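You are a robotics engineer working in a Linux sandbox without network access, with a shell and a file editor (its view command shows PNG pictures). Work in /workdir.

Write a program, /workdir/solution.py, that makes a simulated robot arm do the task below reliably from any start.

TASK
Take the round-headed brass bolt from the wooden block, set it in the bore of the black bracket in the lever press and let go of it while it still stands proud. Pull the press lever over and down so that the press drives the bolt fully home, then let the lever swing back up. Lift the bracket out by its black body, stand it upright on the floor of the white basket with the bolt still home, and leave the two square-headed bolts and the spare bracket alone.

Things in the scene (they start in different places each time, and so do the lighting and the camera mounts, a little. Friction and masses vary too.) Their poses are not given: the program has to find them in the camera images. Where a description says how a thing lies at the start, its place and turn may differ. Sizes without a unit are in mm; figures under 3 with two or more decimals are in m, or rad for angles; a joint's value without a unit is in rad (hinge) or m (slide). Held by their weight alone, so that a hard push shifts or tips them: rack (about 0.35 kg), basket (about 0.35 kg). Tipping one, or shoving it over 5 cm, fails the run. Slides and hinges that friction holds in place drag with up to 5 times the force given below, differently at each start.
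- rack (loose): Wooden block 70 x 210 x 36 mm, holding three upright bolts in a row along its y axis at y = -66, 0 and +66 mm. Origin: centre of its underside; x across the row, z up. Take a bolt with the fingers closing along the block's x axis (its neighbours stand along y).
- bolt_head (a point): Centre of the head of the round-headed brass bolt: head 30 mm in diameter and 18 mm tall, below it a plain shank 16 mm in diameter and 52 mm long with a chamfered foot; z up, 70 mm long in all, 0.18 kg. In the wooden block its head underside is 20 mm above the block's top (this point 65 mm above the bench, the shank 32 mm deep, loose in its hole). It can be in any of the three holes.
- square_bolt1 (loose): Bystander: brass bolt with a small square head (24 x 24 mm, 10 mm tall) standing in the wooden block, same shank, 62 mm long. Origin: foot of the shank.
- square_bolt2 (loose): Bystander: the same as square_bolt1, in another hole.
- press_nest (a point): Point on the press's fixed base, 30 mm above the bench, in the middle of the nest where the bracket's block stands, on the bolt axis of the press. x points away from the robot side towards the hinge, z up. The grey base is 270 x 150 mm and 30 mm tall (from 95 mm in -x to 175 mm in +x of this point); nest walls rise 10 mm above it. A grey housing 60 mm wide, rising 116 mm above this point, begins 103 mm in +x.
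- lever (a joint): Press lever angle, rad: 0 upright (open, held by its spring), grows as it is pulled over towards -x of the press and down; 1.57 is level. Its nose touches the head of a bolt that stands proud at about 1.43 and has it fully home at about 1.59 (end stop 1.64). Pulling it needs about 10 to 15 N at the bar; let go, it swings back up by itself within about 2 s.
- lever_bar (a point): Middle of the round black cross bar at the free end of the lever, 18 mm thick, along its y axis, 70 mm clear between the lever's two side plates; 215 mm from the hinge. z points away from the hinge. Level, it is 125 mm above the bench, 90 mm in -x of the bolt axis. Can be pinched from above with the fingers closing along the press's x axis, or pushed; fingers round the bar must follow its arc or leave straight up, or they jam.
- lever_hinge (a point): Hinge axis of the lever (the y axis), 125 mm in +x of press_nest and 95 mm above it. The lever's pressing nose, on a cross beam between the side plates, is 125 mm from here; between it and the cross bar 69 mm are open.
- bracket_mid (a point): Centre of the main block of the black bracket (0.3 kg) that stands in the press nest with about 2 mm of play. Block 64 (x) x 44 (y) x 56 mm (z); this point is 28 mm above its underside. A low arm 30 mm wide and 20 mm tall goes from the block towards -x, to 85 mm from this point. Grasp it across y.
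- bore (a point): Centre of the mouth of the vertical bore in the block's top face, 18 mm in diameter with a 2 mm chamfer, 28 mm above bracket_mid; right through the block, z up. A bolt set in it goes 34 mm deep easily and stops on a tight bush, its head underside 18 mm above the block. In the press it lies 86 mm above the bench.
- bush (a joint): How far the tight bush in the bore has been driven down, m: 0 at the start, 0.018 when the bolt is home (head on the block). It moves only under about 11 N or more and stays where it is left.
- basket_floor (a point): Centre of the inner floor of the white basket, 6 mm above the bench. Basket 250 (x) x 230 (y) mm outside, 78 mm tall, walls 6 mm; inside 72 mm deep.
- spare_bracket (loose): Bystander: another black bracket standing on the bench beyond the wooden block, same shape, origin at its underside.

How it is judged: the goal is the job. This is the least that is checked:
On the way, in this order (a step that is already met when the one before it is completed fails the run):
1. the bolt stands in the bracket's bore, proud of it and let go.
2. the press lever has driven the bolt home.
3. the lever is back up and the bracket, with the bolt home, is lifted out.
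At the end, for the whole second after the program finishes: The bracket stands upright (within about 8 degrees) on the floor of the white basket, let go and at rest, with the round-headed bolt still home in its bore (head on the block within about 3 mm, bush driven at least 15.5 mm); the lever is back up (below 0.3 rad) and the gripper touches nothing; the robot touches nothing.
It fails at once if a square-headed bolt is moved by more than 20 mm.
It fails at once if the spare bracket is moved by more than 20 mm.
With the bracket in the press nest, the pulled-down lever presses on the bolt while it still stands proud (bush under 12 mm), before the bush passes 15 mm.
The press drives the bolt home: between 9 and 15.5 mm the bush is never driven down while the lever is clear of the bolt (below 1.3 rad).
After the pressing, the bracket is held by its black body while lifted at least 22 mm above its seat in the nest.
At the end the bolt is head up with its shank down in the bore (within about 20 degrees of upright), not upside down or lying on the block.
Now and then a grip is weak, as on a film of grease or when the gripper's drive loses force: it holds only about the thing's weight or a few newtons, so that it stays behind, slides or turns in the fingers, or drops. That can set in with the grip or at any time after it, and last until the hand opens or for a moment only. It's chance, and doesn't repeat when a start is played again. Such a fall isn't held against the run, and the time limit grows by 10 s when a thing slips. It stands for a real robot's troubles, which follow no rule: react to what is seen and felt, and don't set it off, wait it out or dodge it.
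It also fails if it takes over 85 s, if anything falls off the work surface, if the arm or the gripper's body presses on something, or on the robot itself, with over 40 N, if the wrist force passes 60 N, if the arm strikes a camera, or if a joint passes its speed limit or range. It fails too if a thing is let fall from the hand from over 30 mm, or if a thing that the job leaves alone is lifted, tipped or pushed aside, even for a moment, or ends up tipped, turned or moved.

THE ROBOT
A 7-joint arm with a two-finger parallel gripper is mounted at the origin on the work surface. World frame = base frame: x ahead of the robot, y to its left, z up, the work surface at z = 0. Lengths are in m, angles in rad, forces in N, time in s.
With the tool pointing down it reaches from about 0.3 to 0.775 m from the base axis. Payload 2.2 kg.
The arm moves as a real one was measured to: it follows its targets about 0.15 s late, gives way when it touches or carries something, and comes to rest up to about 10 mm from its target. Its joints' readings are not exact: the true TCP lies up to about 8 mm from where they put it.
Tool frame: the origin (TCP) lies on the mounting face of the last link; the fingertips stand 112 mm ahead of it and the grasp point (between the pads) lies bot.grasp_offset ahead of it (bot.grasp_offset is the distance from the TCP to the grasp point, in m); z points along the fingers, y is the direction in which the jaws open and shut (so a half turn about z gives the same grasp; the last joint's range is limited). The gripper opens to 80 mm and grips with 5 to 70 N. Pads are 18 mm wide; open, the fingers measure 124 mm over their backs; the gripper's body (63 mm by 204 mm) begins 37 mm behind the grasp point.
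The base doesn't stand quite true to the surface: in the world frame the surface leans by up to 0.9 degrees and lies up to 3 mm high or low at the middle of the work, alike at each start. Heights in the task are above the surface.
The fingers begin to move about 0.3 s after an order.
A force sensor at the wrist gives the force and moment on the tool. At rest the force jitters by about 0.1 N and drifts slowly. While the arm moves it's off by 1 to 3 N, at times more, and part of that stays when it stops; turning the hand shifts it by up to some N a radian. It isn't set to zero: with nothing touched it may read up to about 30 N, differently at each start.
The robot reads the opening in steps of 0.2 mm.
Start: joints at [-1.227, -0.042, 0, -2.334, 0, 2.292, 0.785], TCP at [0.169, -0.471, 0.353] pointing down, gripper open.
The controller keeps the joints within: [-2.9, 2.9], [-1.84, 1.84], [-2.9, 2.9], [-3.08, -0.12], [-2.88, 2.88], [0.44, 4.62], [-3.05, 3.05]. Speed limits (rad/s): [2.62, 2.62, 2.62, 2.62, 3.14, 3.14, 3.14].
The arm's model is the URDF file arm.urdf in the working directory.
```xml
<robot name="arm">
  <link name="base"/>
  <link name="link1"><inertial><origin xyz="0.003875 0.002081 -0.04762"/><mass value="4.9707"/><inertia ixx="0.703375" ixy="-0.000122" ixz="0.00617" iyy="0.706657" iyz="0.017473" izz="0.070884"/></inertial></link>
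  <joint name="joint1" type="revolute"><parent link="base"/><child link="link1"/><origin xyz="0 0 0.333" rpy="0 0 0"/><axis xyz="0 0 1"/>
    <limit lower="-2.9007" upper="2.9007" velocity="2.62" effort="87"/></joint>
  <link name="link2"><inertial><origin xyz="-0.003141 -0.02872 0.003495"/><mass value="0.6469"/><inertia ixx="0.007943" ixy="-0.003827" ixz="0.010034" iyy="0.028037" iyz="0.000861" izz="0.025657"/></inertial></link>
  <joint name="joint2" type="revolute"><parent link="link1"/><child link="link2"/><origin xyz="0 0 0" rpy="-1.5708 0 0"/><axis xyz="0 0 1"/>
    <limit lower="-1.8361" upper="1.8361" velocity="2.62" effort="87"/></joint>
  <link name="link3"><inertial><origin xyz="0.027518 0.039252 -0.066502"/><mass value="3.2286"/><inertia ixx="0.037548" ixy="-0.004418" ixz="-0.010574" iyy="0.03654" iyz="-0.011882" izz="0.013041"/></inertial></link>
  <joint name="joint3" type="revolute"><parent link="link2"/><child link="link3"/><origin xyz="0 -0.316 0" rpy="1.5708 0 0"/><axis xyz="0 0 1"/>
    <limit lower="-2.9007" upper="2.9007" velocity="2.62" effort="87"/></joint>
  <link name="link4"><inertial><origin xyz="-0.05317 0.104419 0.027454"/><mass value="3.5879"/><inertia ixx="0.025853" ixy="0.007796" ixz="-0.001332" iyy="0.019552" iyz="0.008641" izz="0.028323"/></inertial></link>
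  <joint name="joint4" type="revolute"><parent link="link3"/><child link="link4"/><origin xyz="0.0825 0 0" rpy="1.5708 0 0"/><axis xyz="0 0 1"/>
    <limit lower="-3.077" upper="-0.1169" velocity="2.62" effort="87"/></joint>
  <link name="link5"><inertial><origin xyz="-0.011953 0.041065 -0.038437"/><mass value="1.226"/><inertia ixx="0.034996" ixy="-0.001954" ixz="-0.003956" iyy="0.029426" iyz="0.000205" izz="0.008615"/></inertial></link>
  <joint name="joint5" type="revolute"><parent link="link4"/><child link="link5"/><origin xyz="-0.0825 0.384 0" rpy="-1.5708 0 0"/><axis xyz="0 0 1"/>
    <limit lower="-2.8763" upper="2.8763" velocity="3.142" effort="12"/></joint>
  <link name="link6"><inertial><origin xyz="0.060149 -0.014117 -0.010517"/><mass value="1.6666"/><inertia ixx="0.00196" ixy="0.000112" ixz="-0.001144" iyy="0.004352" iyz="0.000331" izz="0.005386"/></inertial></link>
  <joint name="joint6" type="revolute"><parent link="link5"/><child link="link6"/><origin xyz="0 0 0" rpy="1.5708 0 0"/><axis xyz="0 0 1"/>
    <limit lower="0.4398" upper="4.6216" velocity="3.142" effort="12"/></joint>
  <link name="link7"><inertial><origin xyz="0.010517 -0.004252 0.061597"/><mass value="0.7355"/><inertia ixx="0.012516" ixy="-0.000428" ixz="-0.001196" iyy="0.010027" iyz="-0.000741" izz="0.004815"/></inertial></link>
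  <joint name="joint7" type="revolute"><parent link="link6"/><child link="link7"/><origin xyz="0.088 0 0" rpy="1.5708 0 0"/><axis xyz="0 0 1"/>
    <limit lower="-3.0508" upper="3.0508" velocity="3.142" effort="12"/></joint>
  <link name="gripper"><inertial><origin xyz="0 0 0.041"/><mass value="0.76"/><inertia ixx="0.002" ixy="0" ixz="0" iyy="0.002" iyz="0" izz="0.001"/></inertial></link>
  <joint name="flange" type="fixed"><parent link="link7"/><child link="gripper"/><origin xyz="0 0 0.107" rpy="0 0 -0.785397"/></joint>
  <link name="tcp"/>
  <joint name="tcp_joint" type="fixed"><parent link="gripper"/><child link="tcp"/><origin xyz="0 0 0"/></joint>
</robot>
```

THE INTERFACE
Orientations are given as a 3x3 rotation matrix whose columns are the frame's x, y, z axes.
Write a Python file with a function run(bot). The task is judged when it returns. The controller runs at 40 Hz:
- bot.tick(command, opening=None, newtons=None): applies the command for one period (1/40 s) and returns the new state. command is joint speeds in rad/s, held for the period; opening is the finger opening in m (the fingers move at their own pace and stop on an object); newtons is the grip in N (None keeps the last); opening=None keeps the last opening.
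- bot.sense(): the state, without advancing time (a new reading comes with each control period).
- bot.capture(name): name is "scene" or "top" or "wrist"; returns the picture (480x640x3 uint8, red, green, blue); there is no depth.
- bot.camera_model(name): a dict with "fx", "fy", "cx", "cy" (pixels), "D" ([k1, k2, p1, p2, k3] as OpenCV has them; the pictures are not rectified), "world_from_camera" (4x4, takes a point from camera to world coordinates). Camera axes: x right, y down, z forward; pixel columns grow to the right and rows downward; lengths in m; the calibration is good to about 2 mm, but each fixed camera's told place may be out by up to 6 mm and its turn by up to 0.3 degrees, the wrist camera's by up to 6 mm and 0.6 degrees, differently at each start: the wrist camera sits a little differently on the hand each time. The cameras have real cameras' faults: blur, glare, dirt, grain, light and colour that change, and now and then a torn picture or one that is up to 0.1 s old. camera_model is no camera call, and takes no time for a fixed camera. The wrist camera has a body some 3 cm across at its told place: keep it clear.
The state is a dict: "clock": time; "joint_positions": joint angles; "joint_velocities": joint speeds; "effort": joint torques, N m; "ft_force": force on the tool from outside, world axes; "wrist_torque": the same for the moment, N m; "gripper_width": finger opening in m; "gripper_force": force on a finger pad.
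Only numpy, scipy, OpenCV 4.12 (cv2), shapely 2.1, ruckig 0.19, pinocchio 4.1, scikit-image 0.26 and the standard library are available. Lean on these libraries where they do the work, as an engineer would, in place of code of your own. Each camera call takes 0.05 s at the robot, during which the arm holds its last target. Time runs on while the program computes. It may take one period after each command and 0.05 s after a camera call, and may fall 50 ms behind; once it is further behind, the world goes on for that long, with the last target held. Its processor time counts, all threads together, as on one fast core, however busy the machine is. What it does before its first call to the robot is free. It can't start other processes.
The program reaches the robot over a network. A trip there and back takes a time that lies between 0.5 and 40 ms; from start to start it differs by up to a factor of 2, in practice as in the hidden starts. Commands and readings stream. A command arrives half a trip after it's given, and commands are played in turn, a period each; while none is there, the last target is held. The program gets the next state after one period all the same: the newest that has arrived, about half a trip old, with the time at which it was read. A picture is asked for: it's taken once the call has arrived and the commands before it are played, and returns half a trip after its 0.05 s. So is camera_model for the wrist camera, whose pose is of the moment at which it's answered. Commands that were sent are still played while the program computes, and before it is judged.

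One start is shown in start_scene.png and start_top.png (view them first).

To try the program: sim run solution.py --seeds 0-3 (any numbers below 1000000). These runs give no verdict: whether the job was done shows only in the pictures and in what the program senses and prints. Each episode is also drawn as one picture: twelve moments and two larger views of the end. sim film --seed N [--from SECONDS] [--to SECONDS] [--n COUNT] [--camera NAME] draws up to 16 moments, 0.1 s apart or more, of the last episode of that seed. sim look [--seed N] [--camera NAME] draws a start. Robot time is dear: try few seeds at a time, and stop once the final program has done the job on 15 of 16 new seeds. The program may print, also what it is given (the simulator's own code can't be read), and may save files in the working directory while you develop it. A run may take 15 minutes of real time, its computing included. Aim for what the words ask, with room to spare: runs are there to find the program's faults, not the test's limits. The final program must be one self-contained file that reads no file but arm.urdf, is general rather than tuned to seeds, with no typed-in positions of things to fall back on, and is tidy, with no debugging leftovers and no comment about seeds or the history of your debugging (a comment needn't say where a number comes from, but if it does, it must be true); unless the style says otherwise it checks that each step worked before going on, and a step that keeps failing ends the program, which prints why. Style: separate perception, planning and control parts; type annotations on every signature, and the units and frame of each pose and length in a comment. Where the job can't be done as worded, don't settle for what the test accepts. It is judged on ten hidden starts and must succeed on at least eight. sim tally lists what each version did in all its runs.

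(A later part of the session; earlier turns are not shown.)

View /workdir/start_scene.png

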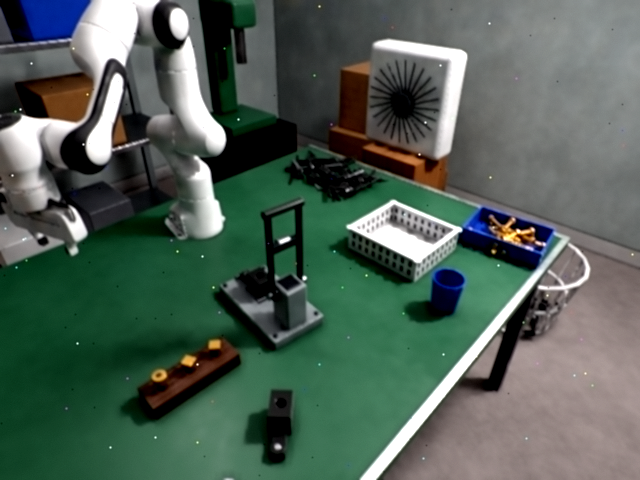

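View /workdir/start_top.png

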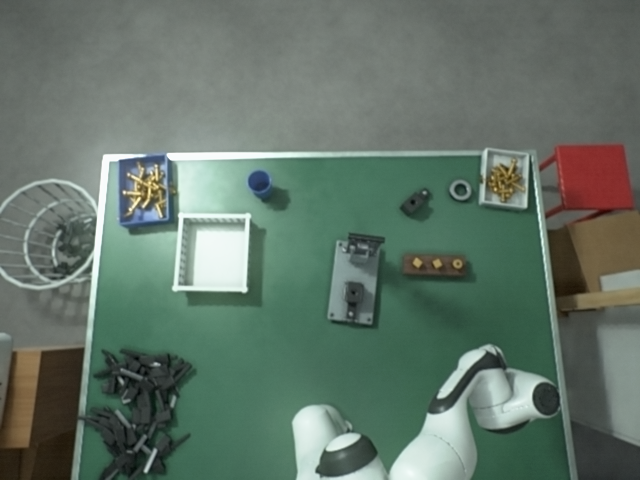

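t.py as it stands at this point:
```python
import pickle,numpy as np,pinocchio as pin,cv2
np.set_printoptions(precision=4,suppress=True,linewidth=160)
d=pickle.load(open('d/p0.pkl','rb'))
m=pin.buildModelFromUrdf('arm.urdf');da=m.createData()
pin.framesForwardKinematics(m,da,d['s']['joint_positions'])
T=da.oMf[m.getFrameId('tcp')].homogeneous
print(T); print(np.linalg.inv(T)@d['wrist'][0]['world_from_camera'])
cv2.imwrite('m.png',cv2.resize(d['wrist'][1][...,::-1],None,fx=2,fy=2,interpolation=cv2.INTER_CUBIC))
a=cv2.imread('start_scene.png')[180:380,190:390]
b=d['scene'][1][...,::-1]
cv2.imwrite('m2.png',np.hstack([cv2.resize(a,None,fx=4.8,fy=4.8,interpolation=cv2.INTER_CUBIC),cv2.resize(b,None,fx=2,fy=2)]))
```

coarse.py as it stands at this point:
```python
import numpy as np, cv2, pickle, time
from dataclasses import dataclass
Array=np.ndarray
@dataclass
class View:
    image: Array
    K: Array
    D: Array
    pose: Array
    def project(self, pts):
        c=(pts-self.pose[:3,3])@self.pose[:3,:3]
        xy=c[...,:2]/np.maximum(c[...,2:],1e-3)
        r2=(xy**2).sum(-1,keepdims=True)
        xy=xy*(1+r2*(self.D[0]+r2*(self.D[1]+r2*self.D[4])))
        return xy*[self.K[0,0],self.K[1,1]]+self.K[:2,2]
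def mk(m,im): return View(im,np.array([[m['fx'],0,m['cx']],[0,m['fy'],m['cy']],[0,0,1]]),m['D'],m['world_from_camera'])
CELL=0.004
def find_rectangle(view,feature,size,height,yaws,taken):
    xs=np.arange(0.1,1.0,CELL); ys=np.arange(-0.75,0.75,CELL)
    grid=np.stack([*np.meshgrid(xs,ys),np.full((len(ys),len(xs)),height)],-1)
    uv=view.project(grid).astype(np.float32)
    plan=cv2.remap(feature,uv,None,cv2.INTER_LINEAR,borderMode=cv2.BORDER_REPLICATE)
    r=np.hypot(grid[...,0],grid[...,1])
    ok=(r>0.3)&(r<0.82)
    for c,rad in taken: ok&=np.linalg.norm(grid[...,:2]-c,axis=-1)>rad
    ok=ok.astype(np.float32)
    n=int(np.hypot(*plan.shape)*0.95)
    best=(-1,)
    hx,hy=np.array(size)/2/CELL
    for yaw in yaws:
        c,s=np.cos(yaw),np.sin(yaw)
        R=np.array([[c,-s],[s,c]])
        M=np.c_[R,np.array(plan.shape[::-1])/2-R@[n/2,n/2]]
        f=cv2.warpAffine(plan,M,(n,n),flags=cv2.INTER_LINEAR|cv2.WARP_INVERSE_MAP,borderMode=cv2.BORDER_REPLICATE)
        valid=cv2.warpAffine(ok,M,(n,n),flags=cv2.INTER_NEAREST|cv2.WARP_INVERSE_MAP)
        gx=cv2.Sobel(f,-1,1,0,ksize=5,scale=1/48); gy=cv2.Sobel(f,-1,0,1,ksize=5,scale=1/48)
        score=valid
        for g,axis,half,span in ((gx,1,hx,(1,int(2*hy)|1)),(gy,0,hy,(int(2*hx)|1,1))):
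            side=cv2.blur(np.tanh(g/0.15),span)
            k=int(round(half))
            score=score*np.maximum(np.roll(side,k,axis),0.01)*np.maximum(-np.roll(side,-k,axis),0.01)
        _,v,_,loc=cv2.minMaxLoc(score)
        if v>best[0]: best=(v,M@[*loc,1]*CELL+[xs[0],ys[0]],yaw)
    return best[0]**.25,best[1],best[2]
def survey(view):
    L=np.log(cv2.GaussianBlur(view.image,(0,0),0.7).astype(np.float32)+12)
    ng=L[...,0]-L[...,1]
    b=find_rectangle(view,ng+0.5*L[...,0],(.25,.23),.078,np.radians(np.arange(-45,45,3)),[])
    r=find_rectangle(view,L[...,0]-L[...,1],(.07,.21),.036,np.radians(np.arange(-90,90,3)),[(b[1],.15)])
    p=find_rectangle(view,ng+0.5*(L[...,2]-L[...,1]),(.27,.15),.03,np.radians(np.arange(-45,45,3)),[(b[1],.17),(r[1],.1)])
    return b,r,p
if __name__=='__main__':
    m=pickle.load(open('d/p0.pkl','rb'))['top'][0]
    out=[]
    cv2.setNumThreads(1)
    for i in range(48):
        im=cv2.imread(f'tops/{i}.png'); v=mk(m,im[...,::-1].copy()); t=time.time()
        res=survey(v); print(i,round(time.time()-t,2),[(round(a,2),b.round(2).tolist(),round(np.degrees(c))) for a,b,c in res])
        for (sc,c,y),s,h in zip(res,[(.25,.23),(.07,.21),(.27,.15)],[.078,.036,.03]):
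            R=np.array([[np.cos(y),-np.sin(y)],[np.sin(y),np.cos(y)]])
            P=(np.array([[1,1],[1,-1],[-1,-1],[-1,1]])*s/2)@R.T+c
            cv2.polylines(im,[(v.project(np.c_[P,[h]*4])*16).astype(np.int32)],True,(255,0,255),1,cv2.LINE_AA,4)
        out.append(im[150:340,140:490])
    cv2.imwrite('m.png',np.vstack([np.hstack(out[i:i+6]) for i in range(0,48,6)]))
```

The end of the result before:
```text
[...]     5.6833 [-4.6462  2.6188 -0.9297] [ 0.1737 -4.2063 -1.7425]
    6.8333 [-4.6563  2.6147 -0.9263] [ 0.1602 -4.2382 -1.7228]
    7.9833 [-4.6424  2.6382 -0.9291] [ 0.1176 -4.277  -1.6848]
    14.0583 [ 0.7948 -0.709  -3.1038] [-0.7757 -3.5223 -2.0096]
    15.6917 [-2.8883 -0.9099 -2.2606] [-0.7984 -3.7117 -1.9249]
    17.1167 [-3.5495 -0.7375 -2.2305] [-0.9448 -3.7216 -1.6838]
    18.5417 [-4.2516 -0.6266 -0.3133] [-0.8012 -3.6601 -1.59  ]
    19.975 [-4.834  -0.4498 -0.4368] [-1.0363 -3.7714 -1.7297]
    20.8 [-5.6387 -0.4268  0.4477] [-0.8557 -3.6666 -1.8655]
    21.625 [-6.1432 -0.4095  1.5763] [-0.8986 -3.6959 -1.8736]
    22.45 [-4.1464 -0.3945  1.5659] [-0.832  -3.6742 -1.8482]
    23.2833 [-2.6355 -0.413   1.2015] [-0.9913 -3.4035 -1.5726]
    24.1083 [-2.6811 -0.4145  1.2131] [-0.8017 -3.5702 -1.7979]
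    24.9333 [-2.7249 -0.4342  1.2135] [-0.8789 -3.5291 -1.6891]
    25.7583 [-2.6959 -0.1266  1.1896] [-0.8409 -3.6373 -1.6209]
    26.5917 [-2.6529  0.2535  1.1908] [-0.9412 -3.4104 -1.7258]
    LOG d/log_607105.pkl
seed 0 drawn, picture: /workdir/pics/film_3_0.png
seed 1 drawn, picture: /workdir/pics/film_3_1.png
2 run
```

```bash
cd /workdir; cat > t.py <<'E'
import pickle,numpy as np,cv2,sys
for k,n in enumerate(['674999','607105']):
    d=pickle.load(open(f'd/log_{n}.pkl','rb'))
    ims=[p[1][...,::-1] for p in d['pics'] if p[0]=='wrist']
    ims=[ims[i] for i in (0,1,2,4,5,6,7,8,9)]
    cv2.imwrite(f'm{k}.png',np.vstack([np.hstack(ims[i:i+3]) for i in range(0,9,3)]))
E
python t.py
```

View /workdir/m0.png

View /workdir/m1.png

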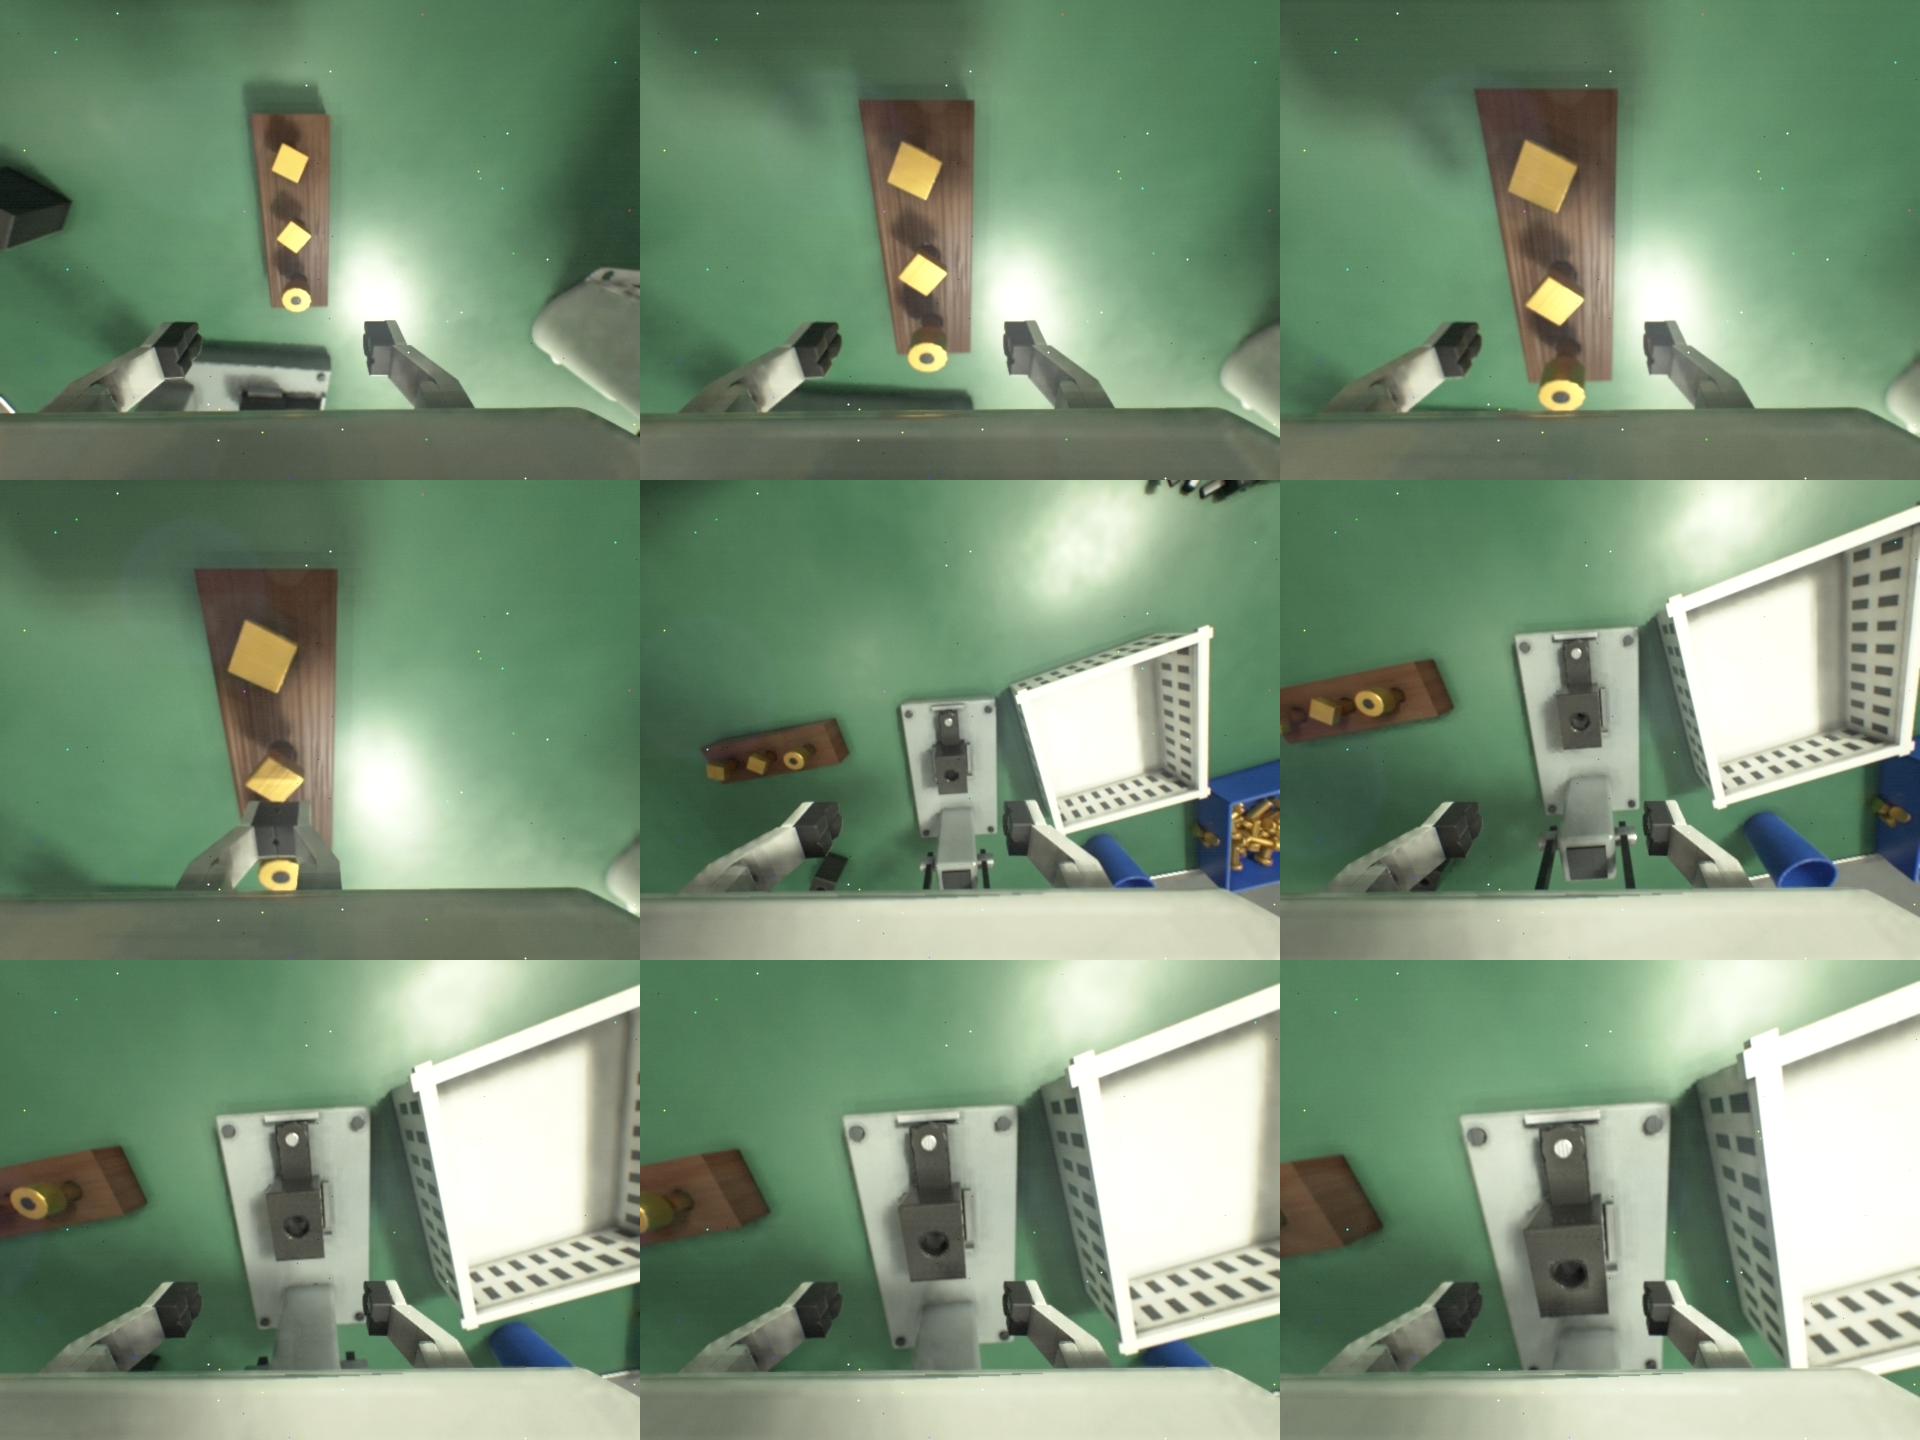

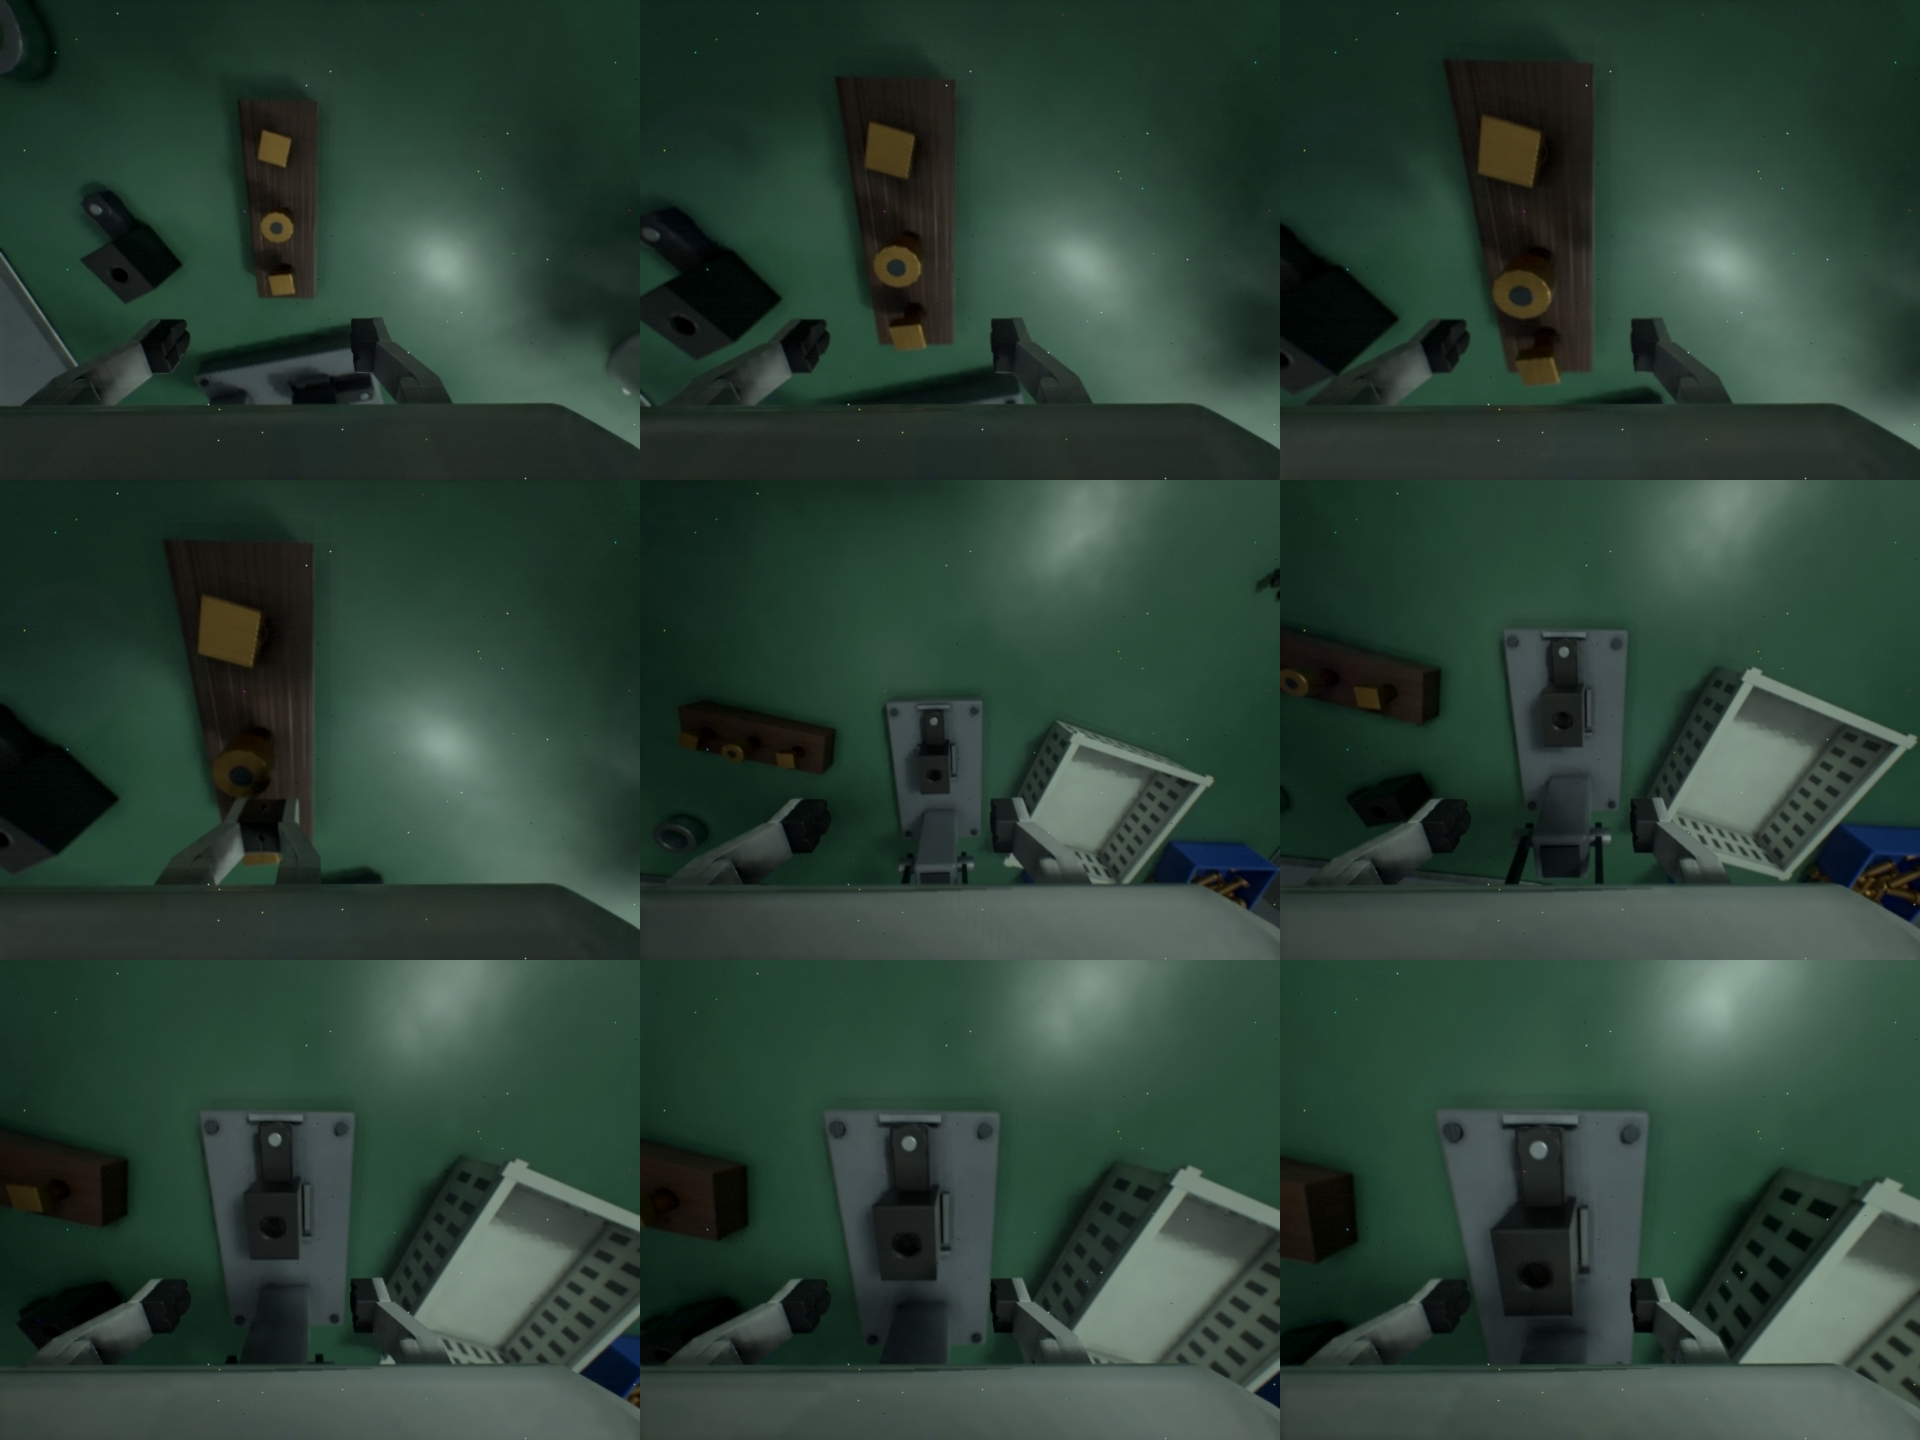

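```bash
cd /workdir; cat > t.py <<'E'
import pickle,numpy as np,cv2,sys
exec(open('coarse.py').read().split('if __name__')[0]); exec(open('ex_body.py').read())
rows=[]
for k,n in enumerate(['674999','607105']):
    d=pickle.load(open(f'd/log_{n}.pkl','rb'))
    P=[p for p in d['pics'] if p[0]=='wrist']; Mo=[p for p in d['models'] if p[0]=='wrist']
    for i in (0,5,9):
        T=fk(P[i][2]['joint_positions']); X=np.linalg.inv(T)@Mo[i][1]['world_from_camera']; print(X[:3].ravel(), Mo[i][1]['fx'],Mo[i][1]['cx'])
    for i in (6,3):
        im=P[i][1][...,::-1].copy(); im=(255*(im/255)**0.6).astype(np.uint8); v=mk(Mo[i][1],im); v.pose=X; w=P[i][2]['gripper_width']/2; print(w)
        S=6;c=cv2.resize(im[300:420,120:440],None,fx=S,fy=S,interpolation=cv2.INTER_CUBIC)
        for s in (-1,1):
            Q=np.array([[.009,s*w,.0086],[-.009,s*w,.0086],[-.009,s*w,-.009],[.009,s*w,-.009]])
            uv=(v.project(Q)-[120,300]+.5)*S-.5
            cv2.polylines(c,[uv.astype(np.int32)],True,(255,0,255),1)
        rows.append(c)
    q=np.array([t[3]['joint_positions'] for t in d['ticks']]); qc=np.array([-1.227,-0.042,0,-2.334,0,2.292,0.785])+np.cumsum([t[0] for t in d['ticks']],0)/40
    for p in P: print(((q-qc)[p[3]-1]*1000).round(1))
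    if k==0:
        for i in range(100,160,2): print(i,(fk(qc[i])[:3,3]*1000).round(1),(fk(q[i])[:3,3]*1000).round(1),d['ticks'][i][3]['ft_force'])
    print([ (round(t[3]['gripper_width']*1000,1)) for t in d['ticks'][205:300:2]])
cv2.imwrite('m0.png',np.vstack(rows[:2]));cv2.imwrite('m1.png',np.vstack(rows[2:]))
E
python t.py
```

View /workdir/m0.png

View /workdir/m1.png

```text
[ 0.0009 -0.9308 -0.3655  0.0803  1.      0.001  -0.0001  0.0214  0.0005 -0.3655  0.9308 -0.0837] 231.52289950576605 321.13690280065896
[ 0.0009 -0.9308 -0.3655  0.0802  1.      0.001  -0.0001  0.0214  0.0005 -0.3655  0.9308 -0.0837] 231.52289950576605 321.13690280065896
[ 0.0009 -0.9308 -0.3655  0.0802  1.      0.001  -0.0001  0.0214  0.0005 -0.3655  0.9308 -0.0837] 231.52289950576605 321.13690280065896
0.04004
0.015015
[-19.5  10.4  17.8  13.7   0.  -30.  -14.3]
[-19.4  -1.   17.6  -1.1   0.  -18.8 -14.2]
[-19.4  -5.6  17.4  -3.5   0.  -21.2 -14.2]
[-19.4  -5.6  17.5  -3.6   0.  -21.2 -14.2]
[-19.5  -5.6  17.5  -3.5   0.  -21.2 -14.2]
[-17.4 -14.3  17.  -10.9   0.  -14.2  15.2]
[ 7.6 -1.4 -5.8 -5.7  0.  -4.  17.3]
[  7.6   2.4  -5.8   2.2   0.  -19.   17.1]
[  7.6  -3.5  -5.8   0.2   0.  -22.1  17.1]
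[  7.6  -4.9  -5.8  -2.8   0.  -20.   17.1]
[  8.3  -9.3  -5.8  -7.1   0.  -17.4  17.7]
[  9.  -13.7  -5.8 -10.8   0.  -14.9  18.2]
[  8.3  -9.3  -5.8  -4.    0.  -17.4  17.5]
[  7.6  -4.9  -5.8   1.8   0.  -19.8  16.8]
[  3.7  -5.7  -5.8   0.6   0.  -19.4  12.9]
[ -0.2  -6.5  -2.4  -0.6   0.  -18.9   9. ]
[  3.7  -5.7  -2.4   0.6   0.  -19.4  12.9]
[  6.4  -4.9  -2.5   1.8   0.  -19.8  16.8]
100 [ 417.4 -199.3  200. ] [ 415.6 -199.5  198. ] [ 2.8205  4.014  -7.0553]
102 [ 417.4 -199.3  200. ] [ 415.6 -199.5  198. ] [ 2.8333  3.8882 -6.8531]
104 [ 417.4 -199.3  199.8] [ 415.6 -199.5  198. ] [ 2.8824  4.0921 -6.9545]
106 [ 417.4 -199.3  198.8] [ 415.7 -199.5  198. ] [ 2.7344  3.9    -7.2032]
108 [ 417.4 -199.3  196.3] [ 415.6 -199.5  198. ] [ 2.7904  3.859  -7.1015]
110 [ 417.4 -199.3  192.1] [ 415.6 -199.4  197.9] [ 3.0266  3.9437 -6.7462]
112 [ 417.4 -199.3  186.4] [ 415.3 -199.3  197.4] [ 3.1809  3.5953 -6.7845]
114 [ 417.4 -199.3  179.3] [ 414.6 -199.   196.1] [ 2.8     3.4753 -6.4015]
116 [ 417.4 -199.3  171.3] [ 413.6 -198.5  193.7] [ 2.3308  3.6894 -5.8286]
118 [ 417.4 -199.3  162.9] [ 412.5 -198.   189.5] [ 2.6727  4.1513 -5.6152]
120 [ 417.4 -199.3  154.6] [ 411.5 -197.4  183.6] [ 2.9979  4.2133 -6.4953]
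122 [ 417.4 -199.3  147. ] [ 410.6 -196.9  176.1] [ 2.892   3.2026 -6.536 ]
124 [ 417.4 -199.3  140.5] [ 410.  -196.6  167.5] [ 2.3604  4.357  -7.6776]
126 [ 417.4 -199.3  135.6] [ 409.7 -196.4  158.6] [ 2.0625  3.7704 -7.4619]
128 [ 417.4 -199.3  132.3] [ 409.7 -196.3  149.9] [ 2.4318  3.452  -7.4379]
130 [ 417.4 -199.3  130.5] [ 410.  -196.4  142.1] [ 3.098   3.7378 -7.2011]
132 [ 417.4 -199.3  130. ] [ 410.3 -196.5  135.6] [ 2.9638  3.7368 -8.2814]
134 [ 417.4 -199.3  130. ] [ 410.5 -196.5  130.8] [ 2.7788  3.9174 -8.0133]
136 [ 417.4 -199.3  130. ] [ 410.7 -196.6  127.9] [ 2.9273  4.149  -8.3063]
138 [ 417.4 -199.3  130. ] [ 411.1 -196.8  126.9] [ 2.6149  4.0487 -7.7029]
140 [ 417.4 -199.3  130. ] [ 411.6 -197.1  127.2] [ 2.6048  4.3836 -6.8329]
142 [ 417.4 -199.3  130. ] [ 412.3 -197.4  127.8] [ 2.8095  3.9803 -6.5088]
144 [ 417.4 -199.3  130. ] [ 412.9 -197.7  128.2] [ 2.9638  3.9557 -6.7372]
146 [ 417.4 -199.3  130. ] [ 413.2 -197.9  128.4] [ 2.8695  3.5224 -6.8615]
148 [ 417.4 -199.3  130. ] [ 413.3 -197.9  128.5] [ 2.7491  3.9551 -6.9719]
150 [ 417.4 -199.3  130. ] [ 413.3 -197.9  128.5] [ 2.8833  3.9508 -6.9764]
152 [ 417.4 -199.3  130. ] [ 413.3 -197.9  128.5] [ 2.8211  3.9906 -7.2238]
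154 [ 417.4 -199.3  130. ] [ 413.3 -197.9  128.5] [ 2.7302  4.1341 -7.0596]
156 [ 417.4 -199.3  130. ] [ 413.3 -197.9  128.5] [ 2.8435  4.1371 -6.8574]
158 [ 417.4 -199.3  130. ] [ 413.3 -197.9  128.5] [ 2.6331  4.0253 -7.0522]
[80.4, 80.4, 80.4, 80.4, 80.4, 80.4, 79.7, 76.4, 72.1, 67.2, 62.2, 57.3, 52.4, 47.3, 42.4, 37.3, 32.9, 30.9, 30.4, 30.2, 30.0, 30.0, 30.0, 30.0, 30.0, 30.0, 30.0, 30.0, 29.3, 26.0, 21.5, 16.7, 11.8, 6.9, 2.5, 0.9, 0.5, 0.5, 0.5, 0.5, 0.5, 0.5, 0.5, 0.5, 0.5, 0.5, 0.5, 0.5]
[ 0.0009 -0.9308 -0.3655  0.0803  1.      0.001  -0.0001  0.0214  0.0004 -0.3655  0.9308 -0.0837] 231.52289950576605 321.13690280065896
[ 0.0009 -0.9308 -0.3655  0.0802  1.      0.001  -0.0001  0.0214  0.0005 -0.3655  0.9308 -0.0837] 231.52289950576605 321.13690280065896
[ 0.0009 -0.9308 -0.3655  0.0802  1.      0.001  -0.0001  0.0214  0.0005 -0.3655  0.9308 -0.0837] 231.52289950576605 321.13690280065896
0.04004
0.015015
[-16.3 -14.2  15.9 -20.5   0.    3.1 -14.1]
[-16.3  -0.1  15.9  -1.1   0.  -19.1 -13.9]
[-16.3  -4.   15.9  -4.5  -0.  -19.8 -14. ]
[-16.4  -4.   15.9  -4.5   0.  -19.8 -14. ]
[-16.3  -4.   15.9  -4.5   0.  -19.8 -14. ]
[-16.5  22.3  15.8  20.4   0.  -27.4  15.5]
[-17.5  -1.9  15.8  -7.3   0.   -0.8 -14.6]
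[-17.5   2.9  15.8   2.8   0.  -20.6 -14.4]
[-17.5  -2.8  15.8   0.4   0.  -23.4 -14.5]
[-17.5  -4.3  15.8  -2.5   0.  -21.5 -14.4]
[-17.4  -8.7  15.8  -7.4   0.  -18.5 -14.4]
[-17.4 -13.2  15.8 -11.5   0.  -15.7 -14.3]
[-17.4  -8.7  15.8  -4.3  -0.  -18.5 -14.4]
[-17.5  -4.3  15.8   2.    0.  -21.2 -14.5]
[-17.5  -4.4  15.8   1.8   0.  -21.2 -14.8]
[-17.5  -4.5  15.8   1.6   0.  -21.1 -14.8]
[-13.8  -4.4  12.8   1.8   0.  -21.2 -11.2]
[-10.1  -4.3  10.    2.    0.  -21.2  -7.5]
[80.4, 80.4, 80.4, 80.4, 80.4, 80.4, 79.7, 76.4, 72.1, 67.2, 62.2, 57.3, 52.4, 47.3, 42.4, 37.3, 32.9, 30.9, 30.4, 30.2, 30.0, 30.0, 30.0, 30.0, 30.0, 30.0, 30.0, 30.0, 29.3, 26.0, 21.5, 16.7, 11.8, 6.9, 2.5, 0.9, 0.5, 0.5, 0.5, 0.5, 0.5, 0.5, 0.5, 0.5, 0.5, 0.5, 0.5, 0.5]
```

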